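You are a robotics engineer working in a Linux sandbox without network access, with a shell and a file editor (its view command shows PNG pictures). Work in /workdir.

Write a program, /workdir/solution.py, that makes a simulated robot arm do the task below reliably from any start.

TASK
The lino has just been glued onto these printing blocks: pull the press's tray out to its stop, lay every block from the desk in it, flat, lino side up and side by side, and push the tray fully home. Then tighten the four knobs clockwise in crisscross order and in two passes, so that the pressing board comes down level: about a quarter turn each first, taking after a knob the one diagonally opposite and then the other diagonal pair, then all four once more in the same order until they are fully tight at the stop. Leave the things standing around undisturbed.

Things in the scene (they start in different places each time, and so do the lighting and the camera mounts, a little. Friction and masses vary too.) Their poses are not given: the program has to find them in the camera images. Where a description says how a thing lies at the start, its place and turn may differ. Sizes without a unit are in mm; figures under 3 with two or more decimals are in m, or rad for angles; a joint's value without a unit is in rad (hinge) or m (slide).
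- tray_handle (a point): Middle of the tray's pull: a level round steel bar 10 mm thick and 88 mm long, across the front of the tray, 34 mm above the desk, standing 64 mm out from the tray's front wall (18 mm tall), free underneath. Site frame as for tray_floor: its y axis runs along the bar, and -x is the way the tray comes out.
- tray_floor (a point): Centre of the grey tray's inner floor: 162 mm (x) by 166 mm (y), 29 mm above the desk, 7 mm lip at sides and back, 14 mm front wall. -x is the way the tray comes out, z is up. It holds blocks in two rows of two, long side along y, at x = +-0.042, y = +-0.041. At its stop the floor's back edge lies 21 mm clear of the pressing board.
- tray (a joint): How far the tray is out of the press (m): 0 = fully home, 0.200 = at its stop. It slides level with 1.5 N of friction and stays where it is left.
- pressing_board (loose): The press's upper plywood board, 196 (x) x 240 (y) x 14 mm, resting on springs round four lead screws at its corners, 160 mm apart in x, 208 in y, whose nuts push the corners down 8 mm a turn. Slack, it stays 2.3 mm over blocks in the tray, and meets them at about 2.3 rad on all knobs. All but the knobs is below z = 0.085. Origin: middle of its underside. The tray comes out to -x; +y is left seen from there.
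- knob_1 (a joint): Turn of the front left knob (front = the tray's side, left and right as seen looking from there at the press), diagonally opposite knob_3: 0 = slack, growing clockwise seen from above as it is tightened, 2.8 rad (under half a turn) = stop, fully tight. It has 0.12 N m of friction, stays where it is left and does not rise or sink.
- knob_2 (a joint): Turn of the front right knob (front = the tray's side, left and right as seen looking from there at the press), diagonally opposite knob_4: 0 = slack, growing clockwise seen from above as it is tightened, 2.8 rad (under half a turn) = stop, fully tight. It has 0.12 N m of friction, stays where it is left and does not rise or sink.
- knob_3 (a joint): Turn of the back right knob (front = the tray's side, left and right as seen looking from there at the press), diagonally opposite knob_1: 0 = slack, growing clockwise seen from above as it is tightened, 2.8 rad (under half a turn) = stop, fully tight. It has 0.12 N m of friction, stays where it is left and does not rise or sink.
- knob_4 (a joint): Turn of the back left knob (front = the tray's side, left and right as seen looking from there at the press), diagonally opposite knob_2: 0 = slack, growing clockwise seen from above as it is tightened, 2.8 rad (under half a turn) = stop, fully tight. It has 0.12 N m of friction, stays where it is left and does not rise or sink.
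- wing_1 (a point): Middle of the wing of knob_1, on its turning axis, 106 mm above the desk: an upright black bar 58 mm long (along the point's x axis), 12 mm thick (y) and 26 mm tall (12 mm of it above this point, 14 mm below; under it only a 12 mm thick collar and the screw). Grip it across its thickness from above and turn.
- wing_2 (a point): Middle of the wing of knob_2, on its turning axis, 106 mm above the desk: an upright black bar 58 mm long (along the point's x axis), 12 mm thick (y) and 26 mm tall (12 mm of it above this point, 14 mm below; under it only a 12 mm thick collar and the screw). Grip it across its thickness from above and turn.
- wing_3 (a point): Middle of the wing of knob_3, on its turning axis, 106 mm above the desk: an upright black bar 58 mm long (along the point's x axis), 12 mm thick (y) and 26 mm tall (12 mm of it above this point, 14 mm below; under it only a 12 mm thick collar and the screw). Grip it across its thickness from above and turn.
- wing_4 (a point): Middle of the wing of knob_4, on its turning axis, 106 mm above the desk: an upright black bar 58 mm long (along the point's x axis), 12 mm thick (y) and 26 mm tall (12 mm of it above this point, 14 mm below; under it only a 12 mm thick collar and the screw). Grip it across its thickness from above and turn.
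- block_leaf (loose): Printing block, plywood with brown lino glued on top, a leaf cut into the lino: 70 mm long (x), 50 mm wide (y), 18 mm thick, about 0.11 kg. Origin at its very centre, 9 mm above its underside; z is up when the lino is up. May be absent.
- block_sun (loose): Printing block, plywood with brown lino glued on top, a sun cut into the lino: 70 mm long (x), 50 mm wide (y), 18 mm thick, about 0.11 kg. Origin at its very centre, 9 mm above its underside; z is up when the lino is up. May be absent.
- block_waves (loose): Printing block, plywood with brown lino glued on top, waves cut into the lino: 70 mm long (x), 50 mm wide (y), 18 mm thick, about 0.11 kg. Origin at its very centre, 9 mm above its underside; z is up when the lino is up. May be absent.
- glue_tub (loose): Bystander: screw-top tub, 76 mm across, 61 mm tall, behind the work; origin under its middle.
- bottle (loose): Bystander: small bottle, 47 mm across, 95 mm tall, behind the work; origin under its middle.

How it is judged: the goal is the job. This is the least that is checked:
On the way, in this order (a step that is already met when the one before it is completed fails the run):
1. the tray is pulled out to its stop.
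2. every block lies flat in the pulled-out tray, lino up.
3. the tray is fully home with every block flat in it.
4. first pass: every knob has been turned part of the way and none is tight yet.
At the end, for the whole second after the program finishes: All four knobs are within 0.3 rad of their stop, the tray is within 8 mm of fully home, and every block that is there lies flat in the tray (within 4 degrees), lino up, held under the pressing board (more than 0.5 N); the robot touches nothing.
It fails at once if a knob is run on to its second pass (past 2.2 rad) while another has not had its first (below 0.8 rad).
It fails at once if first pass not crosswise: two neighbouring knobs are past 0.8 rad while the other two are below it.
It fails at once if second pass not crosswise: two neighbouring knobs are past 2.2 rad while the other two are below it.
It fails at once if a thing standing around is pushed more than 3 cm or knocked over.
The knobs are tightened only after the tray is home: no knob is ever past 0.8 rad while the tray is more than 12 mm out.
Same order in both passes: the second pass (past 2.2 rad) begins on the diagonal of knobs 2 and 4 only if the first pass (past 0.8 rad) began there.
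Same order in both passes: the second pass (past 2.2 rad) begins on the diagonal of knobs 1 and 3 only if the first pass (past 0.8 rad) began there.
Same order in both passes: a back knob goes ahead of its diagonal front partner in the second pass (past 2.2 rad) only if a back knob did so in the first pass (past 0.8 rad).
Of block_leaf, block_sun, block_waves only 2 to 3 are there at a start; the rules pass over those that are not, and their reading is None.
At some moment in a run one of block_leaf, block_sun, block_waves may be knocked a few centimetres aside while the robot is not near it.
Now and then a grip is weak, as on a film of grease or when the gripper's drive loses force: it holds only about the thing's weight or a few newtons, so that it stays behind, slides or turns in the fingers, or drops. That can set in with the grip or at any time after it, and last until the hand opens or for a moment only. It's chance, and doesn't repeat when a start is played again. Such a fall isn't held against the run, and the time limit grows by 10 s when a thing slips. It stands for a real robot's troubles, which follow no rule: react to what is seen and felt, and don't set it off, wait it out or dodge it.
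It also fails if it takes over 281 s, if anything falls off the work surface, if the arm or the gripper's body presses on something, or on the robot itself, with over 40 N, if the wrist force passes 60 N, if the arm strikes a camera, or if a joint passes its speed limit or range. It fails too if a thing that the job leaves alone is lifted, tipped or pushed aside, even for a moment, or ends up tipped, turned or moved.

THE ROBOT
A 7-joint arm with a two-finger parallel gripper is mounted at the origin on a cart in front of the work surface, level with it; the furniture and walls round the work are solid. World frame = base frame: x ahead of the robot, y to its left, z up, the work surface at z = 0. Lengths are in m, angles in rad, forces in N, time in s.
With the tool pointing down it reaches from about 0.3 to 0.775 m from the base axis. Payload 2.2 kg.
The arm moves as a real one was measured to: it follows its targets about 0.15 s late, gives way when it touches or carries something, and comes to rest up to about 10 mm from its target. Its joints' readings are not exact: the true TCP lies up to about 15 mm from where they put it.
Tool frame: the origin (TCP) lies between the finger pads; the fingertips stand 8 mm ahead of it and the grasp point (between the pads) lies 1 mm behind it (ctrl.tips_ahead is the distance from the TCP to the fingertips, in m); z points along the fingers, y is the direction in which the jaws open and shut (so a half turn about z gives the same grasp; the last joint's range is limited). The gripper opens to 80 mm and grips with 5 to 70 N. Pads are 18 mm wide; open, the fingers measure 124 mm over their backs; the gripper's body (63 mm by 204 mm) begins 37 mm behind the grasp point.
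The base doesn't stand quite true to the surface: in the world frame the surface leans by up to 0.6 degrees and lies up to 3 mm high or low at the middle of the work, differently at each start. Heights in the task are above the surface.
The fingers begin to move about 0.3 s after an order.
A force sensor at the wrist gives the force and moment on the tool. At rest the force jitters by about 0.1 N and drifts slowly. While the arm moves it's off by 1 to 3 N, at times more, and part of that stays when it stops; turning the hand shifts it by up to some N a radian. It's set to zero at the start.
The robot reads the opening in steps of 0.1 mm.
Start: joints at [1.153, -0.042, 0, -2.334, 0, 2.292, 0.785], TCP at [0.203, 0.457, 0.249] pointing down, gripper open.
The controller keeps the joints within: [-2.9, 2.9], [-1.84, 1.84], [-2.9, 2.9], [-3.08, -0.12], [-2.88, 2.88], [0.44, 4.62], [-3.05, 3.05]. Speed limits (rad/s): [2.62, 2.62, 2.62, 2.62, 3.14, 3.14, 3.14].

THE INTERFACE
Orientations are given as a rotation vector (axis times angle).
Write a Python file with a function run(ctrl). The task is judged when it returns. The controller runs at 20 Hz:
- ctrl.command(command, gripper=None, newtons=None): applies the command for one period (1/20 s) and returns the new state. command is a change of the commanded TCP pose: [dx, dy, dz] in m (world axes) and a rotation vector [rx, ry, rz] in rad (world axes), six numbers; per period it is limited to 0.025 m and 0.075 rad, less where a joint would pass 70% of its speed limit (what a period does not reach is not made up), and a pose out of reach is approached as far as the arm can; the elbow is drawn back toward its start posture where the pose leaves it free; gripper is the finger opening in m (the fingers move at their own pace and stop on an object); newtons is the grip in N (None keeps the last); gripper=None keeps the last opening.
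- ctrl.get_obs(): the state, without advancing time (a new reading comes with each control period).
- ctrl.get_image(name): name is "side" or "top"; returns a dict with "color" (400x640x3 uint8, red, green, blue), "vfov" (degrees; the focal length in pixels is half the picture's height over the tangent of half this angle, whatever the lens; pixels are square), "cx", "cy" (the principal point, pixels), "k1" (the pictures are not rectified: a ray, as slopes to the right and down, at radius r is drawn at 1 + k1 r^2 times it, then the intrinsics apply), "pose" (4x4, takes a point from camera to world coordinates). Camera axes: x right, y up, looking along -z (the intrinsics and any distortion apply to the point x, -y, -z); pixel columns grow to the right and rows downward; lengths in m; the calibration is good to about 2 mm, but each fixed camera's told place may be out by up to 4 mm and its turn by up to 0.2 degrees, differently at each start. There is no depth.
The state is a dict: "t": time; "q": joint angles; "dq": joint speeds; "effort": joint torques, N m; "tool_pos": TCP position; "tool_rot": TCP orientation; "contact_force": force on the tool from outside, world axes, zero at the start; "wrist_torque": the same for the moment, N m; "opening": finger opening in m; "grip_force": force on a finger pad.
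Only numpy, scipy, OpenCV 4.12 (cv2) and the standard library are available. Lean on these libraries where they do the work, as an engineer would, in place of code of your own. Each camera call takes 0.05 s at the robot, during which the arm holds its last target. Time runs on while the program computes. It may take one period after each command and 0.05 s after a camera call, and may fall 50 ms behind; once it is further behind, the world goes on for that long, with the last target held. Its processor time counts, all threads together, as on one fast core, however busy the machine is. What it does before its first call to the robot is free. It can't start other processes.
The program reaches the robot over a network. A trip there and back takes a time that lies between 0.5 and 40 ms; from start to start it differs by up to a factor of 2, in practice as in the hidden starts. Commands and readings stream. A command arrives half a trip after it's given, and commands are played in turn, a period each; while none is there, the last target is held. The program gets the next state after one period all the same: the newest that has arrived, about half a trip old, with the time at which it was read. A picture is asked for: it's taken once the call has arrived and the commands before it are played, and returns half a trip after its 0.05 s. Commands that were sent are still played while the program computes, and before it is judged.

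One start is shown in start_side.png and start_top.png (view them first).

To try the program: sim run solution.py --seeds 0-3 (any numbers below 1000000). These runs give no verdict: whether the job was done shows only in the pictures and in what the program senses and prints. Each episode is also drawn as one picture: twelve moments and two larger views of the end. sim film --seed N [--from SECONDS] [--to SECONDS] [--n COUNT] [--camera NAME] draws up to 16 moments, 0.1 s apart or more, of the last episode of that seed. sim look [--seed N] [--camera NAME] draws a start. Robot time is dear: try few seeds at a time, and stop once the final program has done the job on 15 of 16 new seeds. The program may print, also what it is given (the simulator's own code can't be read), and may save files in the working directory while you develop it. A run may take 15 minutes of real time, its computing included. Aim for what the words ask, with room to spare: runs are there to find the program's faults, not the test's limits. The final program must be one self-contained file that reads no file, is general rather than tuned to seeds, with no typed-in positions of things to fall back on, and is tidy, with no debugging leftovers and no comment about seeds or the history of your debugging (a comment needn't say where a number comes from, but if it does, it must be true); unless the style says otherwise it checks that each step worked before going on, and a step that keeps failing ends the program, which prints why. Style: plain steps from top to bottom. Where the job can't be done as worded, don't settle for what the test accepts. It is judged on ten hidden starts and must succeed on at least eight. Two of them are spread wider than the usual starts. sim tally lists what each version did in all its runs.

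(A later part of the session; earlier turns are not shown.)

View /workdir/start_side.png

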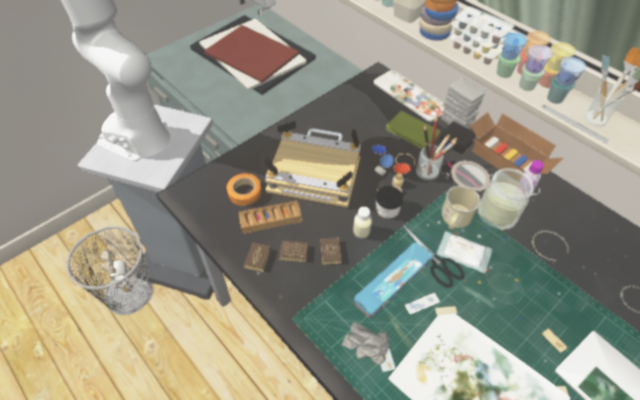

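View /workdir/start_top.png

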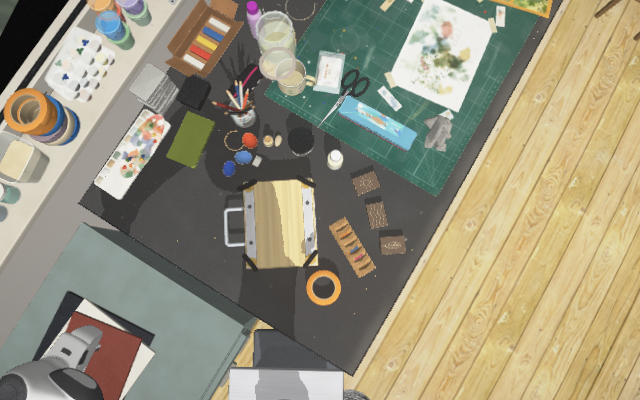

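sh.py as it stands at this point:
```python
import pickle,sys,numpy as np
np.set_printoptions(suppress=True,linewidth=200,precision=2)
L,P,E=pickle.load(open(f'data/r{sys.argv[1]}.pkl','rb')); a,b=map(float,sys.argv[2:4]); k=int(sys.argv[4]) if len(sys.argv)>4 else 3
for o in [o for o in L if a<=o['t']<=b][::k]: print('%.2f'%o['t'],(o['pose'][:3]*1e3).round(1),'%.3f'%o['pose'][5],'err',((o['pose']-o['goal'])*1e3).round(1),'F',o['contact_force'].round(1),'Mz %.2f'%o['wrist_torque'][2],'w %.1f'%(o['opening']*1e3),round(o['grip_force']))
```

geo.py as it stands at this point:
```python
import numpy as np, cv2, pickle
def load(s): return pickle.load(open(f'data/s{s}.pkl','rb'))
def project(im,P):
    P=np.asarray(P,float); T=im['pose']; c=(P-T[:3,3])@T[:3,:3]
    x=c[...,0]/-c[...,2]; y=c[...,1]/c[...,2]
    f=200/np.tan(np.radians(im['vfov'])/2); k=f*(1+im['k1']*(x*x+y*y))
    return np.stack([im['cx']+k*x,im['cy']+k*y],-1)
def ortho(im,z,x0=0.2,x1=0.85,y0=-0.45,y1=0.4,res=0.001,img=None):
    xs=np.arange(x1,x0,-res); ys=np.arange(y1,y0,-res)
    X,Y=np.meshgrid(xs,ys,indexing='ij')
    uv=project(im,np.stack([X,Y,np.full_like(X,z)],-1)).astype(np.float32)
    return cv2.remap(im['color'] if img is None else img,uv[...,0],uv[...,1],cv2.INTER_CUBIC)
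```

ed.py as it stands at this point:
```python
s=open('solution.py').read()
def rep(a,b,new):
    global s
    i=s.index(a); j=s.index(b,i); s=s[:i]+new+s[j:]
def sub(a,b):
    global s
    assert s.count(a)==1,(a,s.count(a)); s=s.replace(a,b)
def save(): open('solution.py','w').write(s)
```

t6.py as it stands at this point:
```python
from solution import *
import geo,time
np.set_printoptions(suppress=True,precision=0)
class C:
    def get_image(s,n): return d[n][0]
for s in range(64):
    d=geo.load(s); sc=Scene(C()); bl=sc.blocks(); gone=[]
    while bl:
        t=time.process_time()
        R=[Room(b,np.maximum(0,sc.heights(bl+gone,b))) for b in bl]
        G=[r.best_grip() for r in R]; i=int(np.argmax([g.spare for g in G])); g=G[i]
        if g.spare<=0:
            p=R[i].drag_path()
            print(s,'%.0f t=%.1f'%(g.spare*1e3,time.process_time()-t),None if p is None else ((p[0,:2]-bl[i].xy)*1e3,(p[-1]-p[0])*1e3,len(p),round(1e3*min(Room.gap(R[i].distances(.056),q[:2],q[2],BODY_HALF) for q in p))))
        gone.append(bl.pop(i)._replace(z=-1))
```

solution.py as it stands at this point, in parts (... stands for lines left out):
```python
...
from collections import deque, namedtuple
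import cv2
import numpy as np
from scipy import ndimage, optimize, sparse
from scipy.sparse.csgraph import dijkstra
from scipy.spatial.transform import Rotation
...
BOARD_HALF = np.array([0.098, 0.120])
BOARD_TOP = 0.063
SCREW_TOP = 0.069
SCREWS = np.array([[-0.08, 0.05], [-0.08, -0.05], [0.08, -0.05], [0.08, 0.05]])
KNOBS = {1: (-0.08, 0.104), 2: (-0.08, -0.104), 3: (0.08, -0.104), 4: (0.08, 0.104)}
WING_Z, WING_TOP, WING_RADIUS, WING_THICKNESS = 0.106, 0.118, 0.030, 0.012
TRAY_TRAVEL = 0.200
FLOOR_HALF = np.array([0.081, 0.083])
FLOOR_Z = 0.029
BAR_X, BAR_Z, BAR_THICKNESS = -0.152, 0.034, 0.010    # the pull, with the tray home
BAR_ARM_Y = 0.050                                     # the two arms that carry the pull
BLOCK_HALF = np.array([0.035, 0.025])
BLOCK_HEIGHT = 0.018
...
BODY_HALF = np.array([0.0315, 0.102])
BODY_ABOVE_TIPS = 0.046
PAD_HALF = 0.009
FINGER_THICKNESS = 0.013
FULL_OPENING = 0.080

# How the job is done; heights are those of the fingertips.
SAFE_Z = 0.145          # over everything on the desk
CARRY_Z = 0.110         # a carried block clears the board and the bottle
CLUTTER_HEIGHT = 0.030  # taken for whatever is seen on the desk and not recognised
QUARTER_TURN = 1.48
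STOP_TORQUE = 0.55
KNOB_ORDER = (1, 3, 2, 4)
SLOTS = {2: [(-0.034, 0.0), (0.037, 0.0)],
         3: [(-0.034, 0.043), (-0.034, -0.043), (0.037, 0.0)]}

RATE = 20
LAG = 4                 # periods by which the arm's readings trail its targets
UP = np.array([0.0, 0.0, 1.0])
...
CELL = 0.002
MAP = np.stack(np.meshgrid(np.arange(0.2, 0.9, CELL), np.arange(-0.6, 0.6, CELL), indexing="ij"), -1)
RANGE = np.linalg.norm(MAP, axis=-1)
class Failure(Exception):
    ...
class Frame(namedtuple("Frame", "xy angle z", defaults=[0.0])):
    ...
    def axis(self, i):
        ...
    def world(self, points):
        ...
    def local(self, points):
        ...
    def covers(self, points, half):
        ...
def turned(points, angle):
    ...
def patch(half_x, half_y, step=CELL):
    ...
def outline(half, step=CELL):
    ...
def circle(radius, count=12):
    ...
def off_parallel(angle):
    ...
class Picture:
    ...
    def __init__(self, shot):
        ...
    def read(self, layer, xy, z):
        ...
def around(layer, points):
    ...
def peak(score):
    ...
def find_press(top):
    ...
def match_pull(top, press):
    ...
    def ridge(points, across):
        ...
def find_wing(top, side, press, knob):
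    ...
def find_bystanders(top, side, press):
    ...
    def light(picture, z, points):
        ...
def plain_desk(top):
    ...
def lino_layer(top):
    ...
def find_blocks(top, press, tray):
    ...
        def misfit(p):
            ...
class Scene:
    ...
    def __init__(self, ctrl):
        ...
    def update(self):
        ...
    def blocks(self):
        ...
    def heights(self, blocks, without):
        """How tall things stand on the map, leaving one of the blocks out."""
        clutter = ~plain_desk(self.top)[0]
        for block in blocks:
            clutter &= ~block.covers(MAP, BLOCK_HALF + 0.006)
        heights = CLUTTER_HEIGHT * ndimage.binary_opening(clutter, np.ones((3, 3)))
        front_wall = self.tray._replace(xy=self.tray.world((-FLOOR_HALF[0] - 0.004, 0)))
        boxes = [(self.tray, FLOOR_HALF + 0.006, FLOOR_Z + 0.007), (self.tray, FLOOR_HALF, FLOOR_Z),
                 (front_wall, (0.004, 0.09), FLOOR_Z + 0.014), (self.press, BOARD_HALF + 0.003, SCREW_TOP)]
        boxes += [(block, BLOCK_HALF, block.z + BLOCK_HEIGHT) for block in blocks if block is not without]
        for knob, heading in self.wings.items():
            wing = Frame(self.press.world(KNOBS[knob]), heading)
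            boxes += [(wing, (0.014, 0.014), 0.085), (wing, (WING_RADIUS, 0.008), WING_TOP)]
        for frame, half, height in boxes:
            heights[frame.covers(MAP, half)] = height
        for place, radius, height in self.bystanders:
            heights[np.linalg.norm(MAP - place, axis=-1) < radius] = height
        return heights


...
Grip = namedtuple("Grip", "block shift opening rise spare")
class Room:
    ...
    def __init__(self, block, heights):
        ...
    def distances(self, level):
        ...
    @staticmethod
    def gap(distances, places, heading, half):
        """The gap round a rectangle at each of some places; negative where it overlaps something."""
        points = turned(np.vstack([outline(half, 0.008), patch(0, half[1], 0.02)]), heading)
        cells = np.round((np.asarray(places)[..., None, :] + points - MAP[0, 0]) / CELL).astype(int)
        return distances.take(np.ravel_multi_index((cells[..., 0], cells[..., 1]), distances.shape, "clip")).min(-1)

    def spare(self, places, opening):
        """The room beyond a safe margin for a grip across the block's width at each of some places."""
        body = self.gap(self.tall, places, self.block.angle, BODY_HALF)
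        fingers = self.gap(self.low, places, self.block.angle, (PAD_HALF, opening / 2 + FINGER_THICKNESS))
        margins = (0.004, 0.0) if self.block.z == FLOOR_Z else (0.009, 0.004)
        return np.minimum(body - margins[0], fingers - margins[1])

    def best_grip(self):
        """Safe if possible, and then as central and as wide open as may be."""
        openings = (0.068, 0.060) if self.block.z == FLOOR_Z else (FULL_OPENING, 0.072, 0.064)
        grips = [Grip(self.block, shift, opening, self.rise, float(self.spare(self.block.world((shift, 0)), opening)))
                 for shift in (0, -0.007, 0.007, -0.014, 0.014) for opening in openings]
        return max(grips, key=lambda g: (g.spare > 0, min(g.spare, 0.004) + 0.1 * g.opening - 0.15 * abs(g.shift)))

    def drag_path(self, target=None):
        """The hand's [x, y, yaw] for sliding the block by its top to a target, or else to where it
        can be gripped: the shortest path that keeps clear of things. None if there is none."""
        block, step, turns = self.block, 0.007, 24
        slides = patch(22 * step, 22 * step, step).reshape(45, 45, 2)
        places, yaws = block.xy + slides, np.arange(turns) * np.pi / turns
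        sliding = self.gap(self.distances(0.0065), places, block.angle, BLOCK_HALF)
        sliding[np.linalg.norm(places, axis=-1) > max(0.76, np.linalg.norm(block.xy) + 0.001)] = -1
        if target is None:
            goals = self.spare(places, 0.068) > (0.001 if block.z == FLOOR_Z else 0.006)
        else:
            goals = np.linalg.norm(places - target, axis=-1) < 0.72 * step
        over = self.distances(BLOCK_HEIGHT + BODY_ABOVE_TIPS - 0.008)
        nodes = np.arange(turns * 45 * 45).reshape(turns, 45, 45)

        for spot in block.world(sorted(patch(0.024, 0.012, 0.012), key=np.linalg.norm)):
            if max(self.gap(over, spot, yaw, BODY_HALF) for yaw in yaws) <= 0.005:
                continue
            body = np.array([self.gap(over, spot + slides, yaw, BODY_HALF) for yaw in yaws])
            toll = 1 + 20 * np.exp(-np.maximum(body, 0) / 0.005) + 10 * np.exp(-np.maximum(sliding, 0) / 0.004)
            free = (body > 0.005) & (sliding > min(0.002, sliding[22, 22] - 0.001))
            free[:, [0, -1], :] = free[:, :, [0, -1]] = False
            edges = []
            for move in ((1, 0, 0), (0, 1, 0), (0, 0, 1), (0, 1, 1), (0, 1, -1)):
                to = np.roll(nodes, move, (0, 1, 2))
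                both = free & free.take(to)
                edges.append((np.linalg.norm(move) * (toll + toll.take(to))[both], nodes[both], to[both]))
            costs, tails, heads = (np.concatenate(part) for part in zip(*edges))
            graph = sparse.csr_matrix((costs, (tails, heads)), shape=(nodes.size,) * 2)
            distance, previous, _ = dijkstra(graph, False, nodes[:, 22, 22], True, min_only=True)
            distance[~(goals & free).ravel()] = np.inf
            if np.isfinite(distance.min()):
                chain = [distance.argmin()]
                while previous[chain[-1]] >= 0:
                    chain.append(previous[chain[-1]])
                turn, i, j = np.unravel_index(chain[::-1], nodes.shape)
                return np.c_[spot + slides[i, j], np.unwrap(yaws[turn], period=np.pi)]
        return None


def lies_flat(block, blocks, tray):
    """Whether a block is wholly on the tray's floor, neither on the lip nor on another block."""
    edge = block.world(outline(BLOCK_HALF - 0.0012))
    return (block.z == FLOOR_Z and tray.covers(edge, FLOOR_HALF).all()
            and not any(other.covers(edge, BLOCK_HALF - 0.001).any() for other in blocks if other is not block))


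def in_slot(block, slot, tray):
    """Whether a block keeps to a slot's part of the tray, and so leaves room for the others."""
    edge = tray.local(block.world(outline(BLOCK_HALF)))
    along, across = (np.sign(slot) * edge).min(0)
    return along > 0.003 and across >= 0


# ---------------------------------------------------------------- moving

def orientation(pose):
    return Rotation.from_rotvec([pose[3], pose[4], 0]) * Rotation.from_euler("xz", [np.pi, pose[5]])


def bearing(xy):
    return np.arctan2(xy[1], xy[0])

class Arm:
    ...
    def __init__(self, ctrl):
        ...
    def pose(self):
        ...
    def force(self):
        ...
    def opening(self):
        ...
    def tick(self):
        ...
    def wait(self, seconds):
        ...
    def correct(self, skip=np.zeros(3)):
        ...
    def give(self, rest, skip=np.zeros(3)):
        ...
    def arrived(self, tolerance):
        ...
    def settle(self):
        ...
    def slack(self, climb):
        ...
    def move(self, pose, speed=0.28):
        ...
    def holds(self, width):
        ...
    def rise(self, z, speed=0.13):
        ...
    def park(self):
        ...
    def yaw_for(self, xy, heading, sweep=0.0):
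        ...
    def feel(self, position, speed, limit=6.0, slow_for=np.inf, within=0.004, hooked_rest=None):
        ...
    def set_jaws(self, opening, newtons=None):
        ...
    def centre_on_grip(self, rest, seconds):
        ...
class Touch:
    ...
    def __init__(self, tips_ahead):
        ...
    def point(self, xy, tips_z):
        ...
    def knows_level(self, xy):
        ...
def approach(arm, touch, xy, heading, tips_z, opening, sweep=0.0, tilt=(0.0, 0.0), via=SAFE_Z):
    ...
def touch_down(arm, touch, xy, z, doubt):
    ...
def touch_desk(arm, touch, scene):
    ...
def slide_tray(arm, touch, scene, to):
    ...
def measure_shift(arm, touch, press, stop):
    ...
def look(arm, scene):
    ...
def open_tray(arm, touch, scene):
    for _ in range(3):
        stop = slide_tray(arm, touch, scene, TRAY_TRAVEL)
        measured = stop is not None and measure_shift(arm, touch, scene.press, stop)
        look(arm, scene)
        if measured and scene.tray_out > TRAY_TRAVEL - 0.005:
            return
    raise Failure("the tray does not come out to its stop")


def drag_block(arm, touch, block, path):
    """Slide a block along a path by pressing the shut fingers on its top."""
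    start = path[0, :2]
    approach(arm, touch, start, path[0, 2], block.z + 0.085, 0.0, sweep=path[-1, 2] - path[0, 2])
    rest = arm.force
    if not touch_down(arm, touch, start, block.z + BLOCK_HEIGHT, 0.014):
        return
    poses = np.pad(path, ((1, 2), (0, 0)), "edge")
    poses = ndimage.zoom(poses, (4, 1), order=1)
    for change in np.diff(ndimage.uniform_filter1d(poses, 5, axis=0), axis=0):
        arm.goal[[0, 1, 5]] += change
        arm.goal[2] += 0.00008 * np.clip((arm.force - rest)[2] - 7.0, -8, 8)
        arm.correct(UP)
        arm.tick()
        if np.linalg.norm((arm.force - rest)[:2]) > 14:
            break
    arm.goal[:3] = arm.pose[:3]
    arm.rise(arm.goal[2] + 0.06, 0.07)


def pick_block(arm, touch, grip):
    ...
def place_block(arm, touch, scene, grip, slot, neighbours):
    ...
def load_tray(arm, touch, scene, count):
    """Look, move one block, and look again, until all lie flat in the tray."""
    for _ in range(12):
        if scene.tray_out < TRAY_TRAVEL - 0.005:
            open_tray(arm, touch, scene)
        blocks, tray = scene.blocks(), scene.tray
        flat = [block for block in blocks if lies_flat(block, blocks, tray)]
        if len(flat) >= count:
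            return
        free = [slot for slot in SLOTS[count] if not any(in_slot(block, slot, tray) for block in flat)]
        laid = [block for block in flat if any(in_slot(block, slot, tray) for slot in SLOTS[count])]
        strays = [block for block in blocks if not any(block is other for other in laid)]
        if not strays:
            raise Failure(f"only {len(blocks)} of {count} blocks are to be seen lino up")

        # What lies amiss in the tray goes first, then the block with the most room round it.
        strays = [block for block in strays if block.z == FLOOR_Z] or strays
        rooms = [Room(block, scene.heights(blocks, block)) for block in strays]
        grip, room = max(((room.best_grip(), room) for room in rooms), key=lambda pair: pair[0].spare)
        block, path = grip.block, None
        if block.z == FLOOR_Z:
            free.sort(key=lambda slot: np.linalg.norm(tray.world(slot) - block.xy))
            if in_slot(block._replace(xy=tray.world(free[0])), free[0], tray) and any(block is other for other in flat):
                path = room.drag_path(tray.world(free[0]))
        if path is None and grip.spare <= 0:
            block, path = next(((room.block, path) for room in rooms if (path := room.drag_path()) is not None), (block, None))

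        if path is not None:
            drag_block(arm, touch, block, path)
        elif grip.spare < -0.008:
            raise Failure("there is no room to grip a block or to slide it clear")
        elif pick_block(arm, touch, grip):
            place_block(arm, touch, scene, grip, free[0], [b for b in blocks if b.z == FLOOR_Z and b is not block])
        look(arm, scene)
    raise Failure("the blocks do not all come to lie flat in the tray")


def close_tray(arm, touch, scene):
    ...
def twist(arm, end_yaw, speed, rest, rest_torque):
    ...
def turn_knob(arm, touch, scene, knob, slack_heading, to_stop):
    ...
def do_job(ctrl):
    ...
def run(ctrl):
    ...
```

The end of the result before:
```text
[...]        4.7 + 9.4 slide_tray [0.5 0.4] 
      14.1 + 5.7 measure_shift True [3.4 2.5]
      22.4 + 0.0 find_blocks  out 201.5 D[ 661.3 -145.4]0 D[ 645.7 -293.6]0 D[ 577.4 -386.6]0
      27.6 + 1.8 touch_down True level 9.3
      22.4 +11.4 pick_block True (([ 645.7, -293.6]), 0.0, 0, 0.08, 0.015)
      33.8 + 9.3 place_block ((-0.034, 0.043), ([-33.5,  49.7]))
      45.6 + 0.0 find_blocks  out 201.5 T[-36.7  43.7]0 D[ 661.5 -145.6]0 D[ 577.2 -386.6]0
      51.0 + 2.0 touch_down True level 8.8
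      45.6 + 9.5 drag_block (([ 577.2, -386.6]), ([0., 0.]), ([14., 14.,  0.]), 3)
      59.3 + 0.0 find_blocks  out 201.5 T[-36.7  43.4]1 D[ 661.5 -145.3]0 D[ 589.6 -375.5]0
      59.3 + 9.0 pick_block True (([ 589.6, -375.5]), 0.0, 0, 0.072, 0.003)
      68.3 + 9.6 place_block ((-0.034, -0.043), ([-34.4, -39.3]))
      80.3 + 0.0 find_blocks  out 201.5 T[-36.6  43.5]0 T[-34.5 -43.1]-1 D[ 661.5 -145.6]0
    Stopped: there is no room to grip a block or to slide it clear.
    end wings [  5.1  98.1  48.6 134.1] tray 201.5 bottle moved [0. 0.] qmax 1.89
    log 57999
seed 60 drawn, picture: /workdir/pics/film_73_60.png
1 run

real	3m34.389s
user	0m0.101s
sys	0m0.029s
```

```bash
cd /workdir; python3 sh.py 54601 99.5 103 3; cat > t8.py <<'E'
from solution import *
import geo,pickle,sys
T=[]
for n,t in ((54601,106),(57999,80)):
    L,P,E=pickle.load(open(f'data/r{n}.pkl','rb'))
    class C:
        def get_image(s,k): return [p[2] for p in P if p[1]==k and p[0]<=s.t][-1]
    c=C(); c.t=1; sc=Scene(c); c.t=t+1.5; sc.update(); bl=sc.blocks(); H=sc.heights(bl,None); print(sc.bystanders)
    T.append(np.hstack([cv2.resize(cv2.applyColorMap((H*2100).astype(np.uint8),cv2.COLORMAP_JET)[330:110:-1,340:80:-1],None,fx=3,fy=3,interpolation=0),geo.ortho(c.get_image('side'),.02,.42,.86,-.44,.08,.002/3)[:660,:780,::-1]]))
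cv2.imwrite('a.png',np.vstack(T))
E
python3 t8.py
```

View /workdir/a.png

```text
99.52 [ 616.6 -211.3   95. ] 0.836 err [ 1.   0.9  1.6 -2.9 -2.5 11.5] F [-0.1 -0.3 -0.3] Mz 0.00 w 72.0 0
99.67 [ 616.8 -210.9   94.8] 0.832 err [ 1.3  1.2 10.8  2.  -4.1  7.8] F [0.3 0.1 0.3] Mz 0.01 w 72.0 0
99.82 [ 615.3 -210.7   90. ] 0.826 err [-0.2  1.5 15.8  8.1  0.1  2. ] F [0.5 0.6 0.1] Mz 0.01 w 72.0 0
99.97 [ 613.7 -211.1   79.1] 0.822 err [-1.9  1.  14.6  8.2  3.8 -1.8] F [-0.7 -0.2 -0. ] Mz -0.01 w 72.0 0
100.12 [ 613.  -211.3   67.9] 0.821 err [-2.5  0.8 13.3  3.8  3.6 -2.8] F [-1.6 -0.3 -0.3] Mz -0.00 w 72.0 0
100.27 [ 613.5 -211.3   58.9] 0.822 err [-2.   0.8 13.9 -0.3  1.5 -2.2] F [ 0.2 -0.9 -1. ] Mz -0.00 w 72.0 0
100.42 [ 614.4 -211.6   49.9] 0.823 err [-1.1  0.5 11.9 -2.4  0.2 -1.1] F [-0.8  0.8 -1.3] Mz 0.01 w 72.0 0
100.57 [ 615.3 -212.2   41.1] 0.824 err [-0.2 -0.1  8.3 -2.9 -0.1 -0.2] F [-0.4  0.1 -0.9] Mz 0.00 w 72.0 0
100.72 [ 616.3 -212.8   35.3] 0.824 err [ 0.7 -0.6  7.8 -2.3 -0.4  0.2] F [-0.2 -0.  -0. ] Mz -0.00 w 72.0 0
100.87 [ 616.5 -212.8   30.8] 0.825 err [ 1.  -0.6  8.6 -0.9 -0.1  0.3] F [-0.2 -0.4 -0.3] Mz 0.00 w 72.0 0
101.02 [ 616.1 -212.4   25.8] 0.824 err [ 0.5 -0.3  4.4  0.1  0.5  0.3] F [-0.2  0.1  1.7] Mz 0.02 w 72.0 0
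101.17 [ 616.6 -212.5   25.6] 0.824 err [ 1.  -0.4  4.1  1.1 -0.6  0.2] F [-0.3 -0.   2.8] Mz 0.02 w 72.0 0
101.32 [ 616.5 -212.5   25.5] 0.824 err [ 1.  -0.4  4.   1.2 -0.3  0.1] F [-0.  -0.4  4.1] Mz 0.03 w 72.0 0
101.47 [ 616.5 -212.6   25.4] 0.824 err [ 0.9 -0.4  0.   1.2 -0.  -0.2] F [ 0.1 -0.2  5.3] Mz 0.03 w 72.0 0
101.62 [ 616.5 -212.6   25.4] 0.824 err [ 1.  -0.4 -0.4  1.2  0.  -0.3] F [-0.8  0.   4.9] Mz 0.05 w 72.0 0
101.77 [ 616.6 -212.4   25.5] 0.826 err [ 1.1 -0.2 -5.9  0.8  0.1  1.6] F [ 0.2 -0.9  1.1] Mz 0.03 w 72.0 0
101.92 [ 616.8 -211.3   26. ] 0.829 err [  1.3   0.9 -16.3   2.   -0.4   5. ] F [-0.2  0.1 -0.8] Mz 0.00 w 72.0 0
102.07 [ 618.5 -211.    32. ] 0.831 err [  3.    1.1 -24.7   0.2  -5.9   6.6] F [-0.5  0.3 -0.7] Mz -0.00 w 72.0 0
102.22 [ 620.1 -211.7   46.3] 0.831 err [  4.6   0.5 -26.8  -0.1  -8.9   6.7] F [-0.6  1.6 -1.4] Mz 0.00 w 72.0 0
102.37 [ 620.5 -211.8   64.1] 0.831 err [  4.9   0.3 -25.7   1.1  -9.4   6.6] F [1.  0.3 0.1] Mz 0.01 w 72.0 0
102.52 [ 620.2 -211.6   81.6] 0.831 err [  4.7   0.6 -23.5   2.4  -9.1   6.7] F [-0.4  0.3 -0.5] Mz -0.00 w 72.0 0
102.67 [ 619.9 -211.3   97.8] 0.831 err [  4.3   0.9 -19.5   3.5  -8.7   6.8] F [-0.4 -0.8 -0.6] Mz -0.01 w 72.0 0
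102.82 [ 619.4 -211.1  111.5] 0.831 err [  3.8   1.1 -13.3   4.5  -8.1   6.9] F [ 0.3 -0.6 -0.1] Mz -0.00 w 72.0 0
102.97 [ 618.7 -210.8  121.1] 0.831 err [ 3.1  1.4 -6.4  5.4 -7.2  7. ] F [-0.7  0.6 -0.4] Mz 0.00 w 72.0 0
[(array([ 0.72 , -0.214]), 0.025, 0.095), (array([ 0.774, -0.024]), 0.042, 0.061)]
[(array([ 0.744, -0.162]), 0.025, 0.095), (array([ 0.768, -0.05 ]), 0.042, 0.061)]
```

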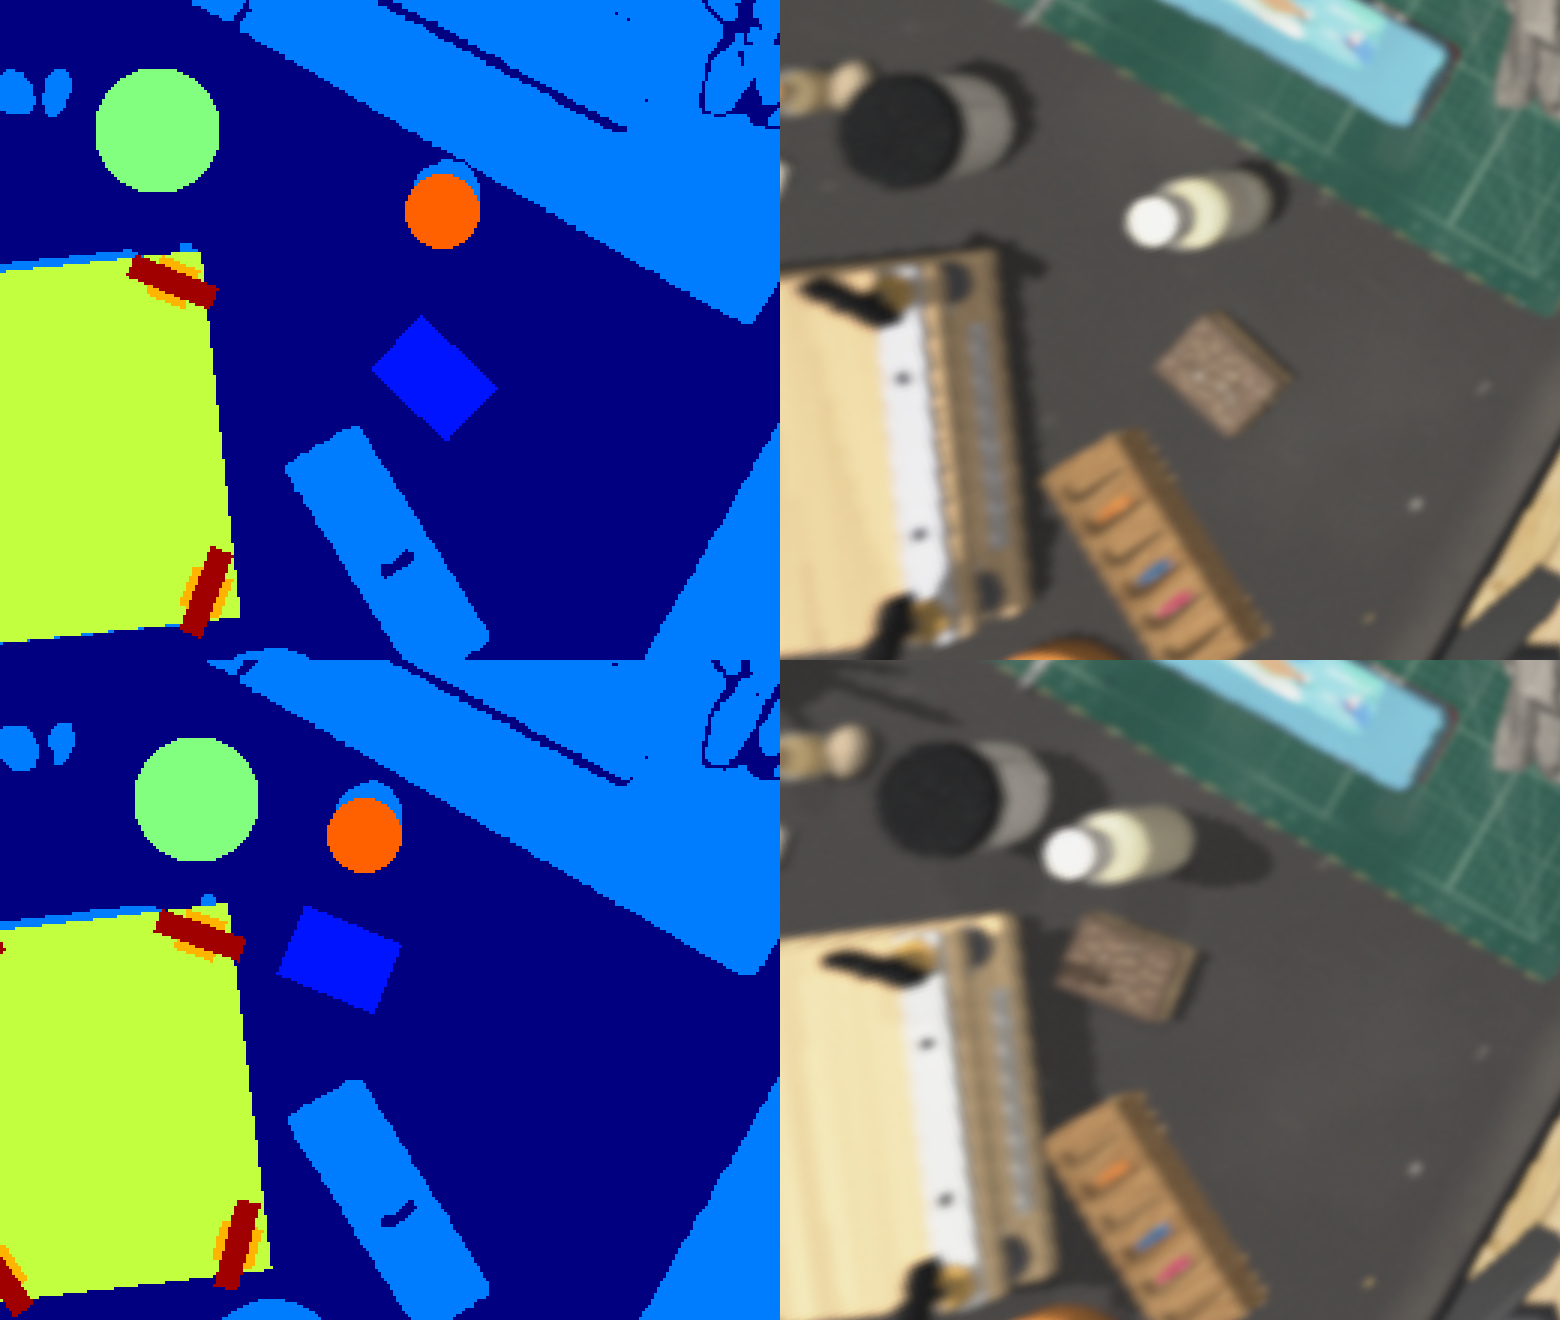

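```bash
cd /workdir; cat > t9.py <<'E'
from solution import *
import geo,pickle,sys
np.set_printoptions(suppress=True,precision=3)
for n in (54601,87742,1750,57999):
    L,P,E=pickle.load(open(f'data/r{n}.pkl','rb'))
    class C:
        def get_image(s,k): return [p[2] for p in P if p[1]==k and p[0]<=s.t][-1]
    c=C(); c.t=1; sc=Scene(c)
    for name,a,b in E:
        if name=='drag_block':
            o=[]
            for t in (a+1.5,b+4.5):
                c.t=t; sc.update(); o.append([(x.xy,round(np.degrees(x.angle)%180)) for x in sc.blocks() if x.z==0])
            y=[x['pose'][5] for x in L if a<x['t']<b and x['contact_force'][2]>3]
            print(n,o,np.degrees(y[-1]-y[0]))
    if n==54601:
        f=lambda a,b:np.mean([np.r_[x['contact_force'],x['wrist_torque']] for x in L if a<x['t']<b],0)
        d=f(101.4,101.65)-f(100.4,100.9); print(d); My=d[4]+.21*d[0]; Mx=d[3]-.21*d[1]; print('contact at',turned((-My/d[2],Mx/d[2]),-.824))
# rack and tape height by stereo
for s in (0,3,12,35):
  d=geo.load(s); top=Picture(d['top'][0]); side=Picture(d['side'][0]); G=patch(.05,.02)
  for nm,Pn in (('rack',Frame(np.array([.5,-.175]),.52).world(patch(.06,.02))),('tape',np.array([.385,-.1])+patch(.045,.045))):
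    zs=np.arange(.01,.07,.002); ch=lambda p:cv2.GaussianBlur(p.colour[...,0]-p.colour[...,2],(0,0),1)
    print(nm,zs[np.argmax([np.corrcoef(top.read(ch(top),Pn,z),side.read(ch(side),Pn,z))[0,1] for z in zs])].round(3),end=' ')
E
python3 t9.py
```

```text
54601 [[(array([ 0.708, -0.116]), 21)], [(array([ 0.631, -0.182]), 47)]] 37.25493161455767
54601 [[(array([ 0.631, -0.182]), 47)], [(array([ 0.609, -0.208]), 47)]] 7.630898112515478
[-0.113 -0.318  5.534  0.328  0.394  0.03 ]
contact at [0.007 0.098]
87742 [[(array([ 0.593, -0.102]), 97)], [(array([ 0.618, -0.203]), 84)]] 15.593427871590928
1750 [[(array([ 0.649, -0.12 ]), 169), (array([ 0.665, -0.225]), 99)], [(array([ 0.649, -0.121]), 169), (array([ 0.667, -0.25 ]), 97)]] -0.0024106754083561993
1750 [[(array([ 0.649, -0.121]), 169)], [(array([ 0.622, -0.18 ]), 4)]] 22.835772945164305
57999 [[(array([ 0.662, -0.146]), 68), (array([ 0.577, -0.387]), 140)], [(array([ 0.662, -0.145]), 68), (array([ 0.59 , -0.375]), 144)]] -0.07183096461939106
rack 0.048 tape 0.036 rack 0.04 tape 0.024 rack 0.04 tape 0.026 rack 0.042 tape 0.028
```

```bash
cd /workdir; python3 - <<'E'
from ed import *
sub("CLUTTER_HEIGHT = 0.030  # taken for whatever is seen on the desk and not recognised\n","CLUTTER_HEIGHT = 0.055  # taken for any thing on the desk that is not recognised\nDRAG_FOLLOW = 0.7       # the share of the hand's turn that a block under the fingertips follows\n")
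rep("        clutter = ~plain","        front_wall",'''        clutter = ~plain_desk(self.top)[0] & ~self.press.covers(MAP, BOARD_HALF + 0.008)
        clutter &= ~self.tray.covers(MAP, FLOOR_HALF + 0.012)
        for block in blocks:
            clutter &= ~block.covers(MAP, BLOCK_HALF + 0.006)
        labels = ndimage.label(ndimage.binary_opening(clutter, np.ones((3, 3))))[0]
        # A very large patch is the mat or the floor: no place for a block, but not in the body's way.
        large = np.bincount(labels.ravel())[labels] * CELL ** 2 > 0.02
        heights = np.where(labels > 0, np.where(large, 0.02, CLUTTER_HEIGHT), 0.0)
''')
sub('''    def spare(self, places, opening):
        """The room beyond a safe margin for a grip across the block's width at each of some places."""
        body = self.gap(self.tall, places, self.block.angle, BODY_HALF)
        fingers = self.gap(self.low, places, self.block.angle, (PAD''','''    def spare(self, places, heading, opening):
        """The room beyond a safe margin for a grip at each of some places."""
        body = self.gap(self.tall, places, heading, BODY_HALF)
        fingers = self.gap(self.low, places, heading, (PAD''')
sub('''        grips = [Grip(self.block, shift, opening, self.rise, float(self.spare(self.block.world((shift, 0)), opening)))
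''','''        grips = [Grip(block, shift, opening, self.rise, float(self.spare(block.world((shift, 0)), block.angle, opening)))
''')
sub('''        openings = (0.068, 0.060) if self.block.z''','''        block = self.block
        openings = (0.068, 0.060) if block.z''')
sub('"""Safe if possible, and','"""A grip across the width: safe if possible, and')
rep("    def drag_path","def lies_flat",'''    def drag_path(self, target=None):
        """The hand's [x, y, yaw] for sliding the block by its top to a target, or else to where it
        can be gripped: the shortest path that keeps clear of things. None if there is none."""
        block = self.block
        step, turn_step, half = 0.008, np.pi / 24, 16
        slides = patch(half * step, half * step, step).reshape(2 * half + 1, 2 * half + 1, 2)
        turns, yaws, start = np.arange(-8, 9), np.arange(24) * turn_step, (8, half, half)
        follows = DRAG_FOLLOW * turn_step * turns
        in_way, over = self.distances(0.0065), self.distances(BLOCK_HEIGHT + BODY_ABOVE_TIPS - 0.006)
        spots = block.world(sorted(patch(0.024, 0.012, 0.012), key=np.linalg.norm))
        room_at_start = np.array([self.gap(over, spots, yaw, BODY_HALF) for yaw in yaws]).T

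        for margin in (0.008, 0.004, 0.0):
            for spot, room in [pair for pair in zip(spots, room_at_start) if pair[1].max() > margin][:3]:
                places = np.array([spot + slides + turned(block.xy - spot, follow) for follow in follows])
                poses = list(zip(places, block.angle + follows))
                sliding = np.array([self.gap(in_way, place, angle, BLOCK_HALF) for place, angle in poses])
                sliding[np.linalg.norm(places, axis=-1) > max(0.76, np.linalg.norm(block.xy) + 0.001)] = -1
                if target is None:
                    spare = np.array([self.spare(place, angle, 0.068) for place, angle in poses])
                    goals = spare > (0.001 if block.z == FLOOR_Z else 0.007)
                else:
                    goals = (np.linalg.norm(places - target, axis=-1) < 0.72 * step) & (turns == 0)[:, None, None]
                bodies = np.array([self.gap(over, spot + slides, yaw, BODY_HALF) for yaw in yaws])

                paths, firsts = [], np.flatnonzero(room > margin)
                for first in firsts[::len(firsts) // 5 + 1]:
                    body = bodies[(first + turns) % len(yaws)]
                    toll = 1 + 20 * np.exp(-np.abs(body) / 0.006) + 10 * np.exp(-np.abs(sliding) / 0.004)
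                    free = (body > margin) & (sliding > min(0.002, sliding[start] - 0.001))
                    cost, (k, i, j) = cheapest_path(free, toll, start, goals)
                    paths.append((cost, np.c_[spot + slides[i, j], yaws[first] + turn_step * turns[k]]))
                cost, path = min(paths, key=lambda pair: pair[0])
                if np.isfinite(cost):
                    return path
        return None


def cheapest_path(free, toll, start, goals):
    """The cost and the cells of the cheapest way over the free cells of a (turn, x, y) grid."""
    nodes = np.arange(free.size).reshape(free.shape)
    free = free & np.pad(np.ones(np.array(free.shape) - 2, bool), 1)
    edges = []
    for move in ((1, 0, 0), (0, 1, 0), (0, 0, 1), (0, 1, 1), (0, 1, -1)):
        to = np.roll(nodes, move, (0, 1, 2))
        both = free & free.take(to)
        edges.append((np.linalg.norm(np.multiply(move, (1.5, 1, 1))) * (toll + toll.take(to))[both], nodes[both], to[both]))
    costs, tails, heads = (np.concatenate(part) for part in zip(*edges))
    graph = sparse.csr_matrix((costs, (tails, heads)), shape=(nodes.size,) * 2)
    distance, previous = dijkstra(graph, False, nodes[start], True)
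    distance[~(goals & free).ravel()] = np.inf
    chain = [distance.argmin()]
    while previous[chain[-1]] >= 0:
        chain.append(previous[chain[-1]])
    return distance.min(), np.unravel_index(chain[::-1], free.shape)


''')
sub('''        if measured and scene.tray_out > TRAY_TRAVEL - 0.005:
''','''        if measured and scene.tray_out > TRAY_TRAVEL - 0.005:
            # The stop counts where the camera sees it.
            touch.shift += (scene.tray_out - TRAY_TRAVEL) * scene.press.axis(0)
''')
sub("poses = ndimage.zoom(poses, (4, 1), order=1)","poses = ndimage.zoom(poses, (5, 1), order=1)")
save()
E
sed -i 's/distances(.056)/distances(.058)/; s/^for s in range(64)/for s in range(64)/' t6.py; python3 t6.py
```

```text
1 -8 t=0.5 (array([0., 0.]), array([  8., -16.,   0.]), 3, 147)
1 -34 t=0.3 (array([ -1., -27.]), array([ -8., -88.,   0.]), 12, 15)
2 -30 t=0.3 (array([0., 0.]), array([-24., -96., 654.]), 19, 15)
3 -14 t=0.3 (array([ -4., -11.]), array([ -8., -56.,   0.]), 8, 9)
5 -26 t=0.3 (array([0., 0.]), array([  8., -48.,   0.]), 7, 19)
6 -38 t=0.4 (array([-12.,  -3.]), array([ -88., -120., -916.]), 32, 18)
8 -33 t=0.5 (array([0., 0.]), array([ 24., -40.,   0.]), 6, 135)
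8 -34 t=0.6 (array([0., 0.]), array([ -24., -104.,  785.]), 20, 5)
9 -21 t=0.4 (array([0., 0.]), array([ 32., -40.,   0.]), 6, 11)
9 -34 t=0.3 (array([0., 0.]), array([ 32., -48.,   0.]), 7, 132)
10 -2 t=0.3 (array([0., 0.]), array([  0., -24.,   0.]), 4, 144)
11 -22 t=0.4 (array([0., 0.]), array([  0., -64.,   0.]), 9, 28)
11 -23 t=0.3 (array([0., 0.]), array([-16., -40., 131.]), 7, 119)
12 -25 t=0.3 (array([0., 0.]), array([ 16., -48.,   0.]), 7, 21)
14 -30 t=0.3 (array([0., 0.]), array([ 32., -32.,   0.]), 5, 113)
15 -0 t=0.3 (array([0., 0.]), array([  0., -16.,   0.]), 3, 110)
16 -12 t=0.5 (array([0., 0.]), array([ 16., -24.,   0.]), 4, 144)
16 -19 t=0.3 (array([0., 0.]), array([32., -8.,  0.]), 5, 31)
17 -1 t=0.3 (array([0., 0.]), array([16.,  8.,  0.]), 3, 137)
18 -22 t=0.5 (array([0., 0.]), array([ 24., -48.,   0.]), 7, 41)
18 -32 t=1.0 (array([0., 0.]), array([ -72.,  -56., -393.]), 15, 3)
19 -25 t=0.3 (array([0., 0.]), array([40., -8.,  0.]), 6, 35)
20 -33 t=0.3 (array([0., 0.]), array([ 40., -40.,   0.]), 6, 148)
21 -24 t=0.3 (array([0., 0.]), array([-48.,   0.,   0.]), 7, 46)
22 -33 t=0.3 (array([0., 0.]), array([ 40., -40.,   0.]), 6, 161)
23 -34 t=0.3 (array([0., 0.]), array([ 32., -40.,   0.]), 6, 164)
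25 -4 t=0.3 (array([0., 0.]), array([-16., -16.,   0.]), 3, 51)
27 -10 t=0.3 (array([0., 0.]), array([-16., -16.,   0.]), 3, 31)
28 -0 t=0.3 (array([0., 0.]), array([  0., -16.,   0.]), 3, 125)
29 -1 t=0.3 (array([0., 0.]), array([  8., -16.,   0.]), 3, 150)
31 -4 t=0.5 (array([0., 0.]), array([ 16., -16.,   0.]), 3, 53)
31 -34 t=0.3 (array([0., 0.]), array([ 48., -48.,   0.]), 7, 158)
32 -8 t=0.3 (array([0., 0.]), array([16., -8.,  0.]), 3, 43)
33 -33 t=0.3 (array([-12.,  -0.]), array([-56., -80., 393.]), 15, 9)
34 -8 t=0.5 (array([0., 0.]), array([ 16., -16.,   0.]), 3, 103)
34 -10 t=0.3 (array([  2., -17.]), array([  16.,  -32., -131.]), 6, 9)
35 -10 t=0.5 (array([0., 0.]), array([ 16., -24.,   0.]), 4, 108)
35 -41 t=0.4 (array([-11.,  -4.]), array([ -96., -120., -785.]), 36, 11)
36 -22 t=0.3 (array([0., 0.]), array([-40., -48.,   0.]), 7, 29)
37 -3 t=0.3 (array([0., 0.]), array([ 8., -8.,  0.]), 2, 61)
39 -10 t=0.4 (array([0., 0.]), array([ 16., -16.,   0.]), 3, 129)
39 -27 t=0.3 (array([0., 0.]), array([-40., -40.,   0.]), 6, 31)
42 -19 t=0.5 (array([0., 0.]), array([ 32., -32.,   0.]), 5, 113)
42 -24 t=0.3 (array([0., 0.]), array([ 24., -40.,   0.]), 6, 55)
43 -30 t=0.3 (array([0., 0.]), array([ 48., -48.,   0.]), 7, 125)
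44 -24 t=0.3 (array([0., 0.]), array([ 48.,   0., 131.]), 8, 27)
45 -28 t=0.3 (array([0., 0.]), array([ 32., -32.,   0.]), 5, 109)
46 -14 t=0.3 (array([0., 0.]), array([ 24., -24.,   0.]), 4, 41)
47 -12 t=0.3 (array([0., 0.]), array([ 24., -24.,   0.]), 4, 127)
49 -6 t=0.7 (array([0., 0.]), array([   8.,  -24., -131.]), 5, 35)
49 -34 t=0.5 (array([0., 0.]), array([ 32., -32.,   0.]), 5, 91)
49 -46 t=0.6 (array([0., 0.]), array([ -8., -72., 654.]), 17, 5)
51 -32 t=0.3 (array([0., 0.]), array([ 48., -48.,   0.]), 7, 129)
52 -8 t=0.3 (array([0., 0.]), array([  8., -32.,   0.]), 5, 17)
53 -31 t=0.3 (array([0., 0.]), array([ 32., -32.,   0.]), 5, 69)
54 -2 t=0.3 (array([0., 0.]), array([ 16., -16.,   0.]), 3, 54)
57 -10 t=0.3 (array([0., 0.]), array([-32., -40.,   0.]), 6, 11)
59 -34 t=0.3 (array([0., 0.]), array([ 48., -48.,   0.]), 7, 121)
60 -7 t=0.5 (array([0., 0.]), array([ 8., 16.,  0.]), 3, 139)
60 -24 t=0.4 (array([-20., -18.]), array([ -24., -120.,    0.]), 17, 5)
61 -21 t=0.5 (array([0., 0.]), array([-24., -72.,   0.]), 10, 29)
61 -30 t=0.3 (array([0., 0.]), array([ 48., -48.,   0.]), 7, 131)
62 -8 t=0.5 (array([0., 0.]), array([  8., -24.,   0.]), 4, 127)
62 -8 t=0.3 (array([0., 0.]), array([-32.,   0.,   0.]), 5, 53)
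63 -34 t=0.3 (array([0., 0.]), array([ 48., -16.,   0.]), 7, 59)
```

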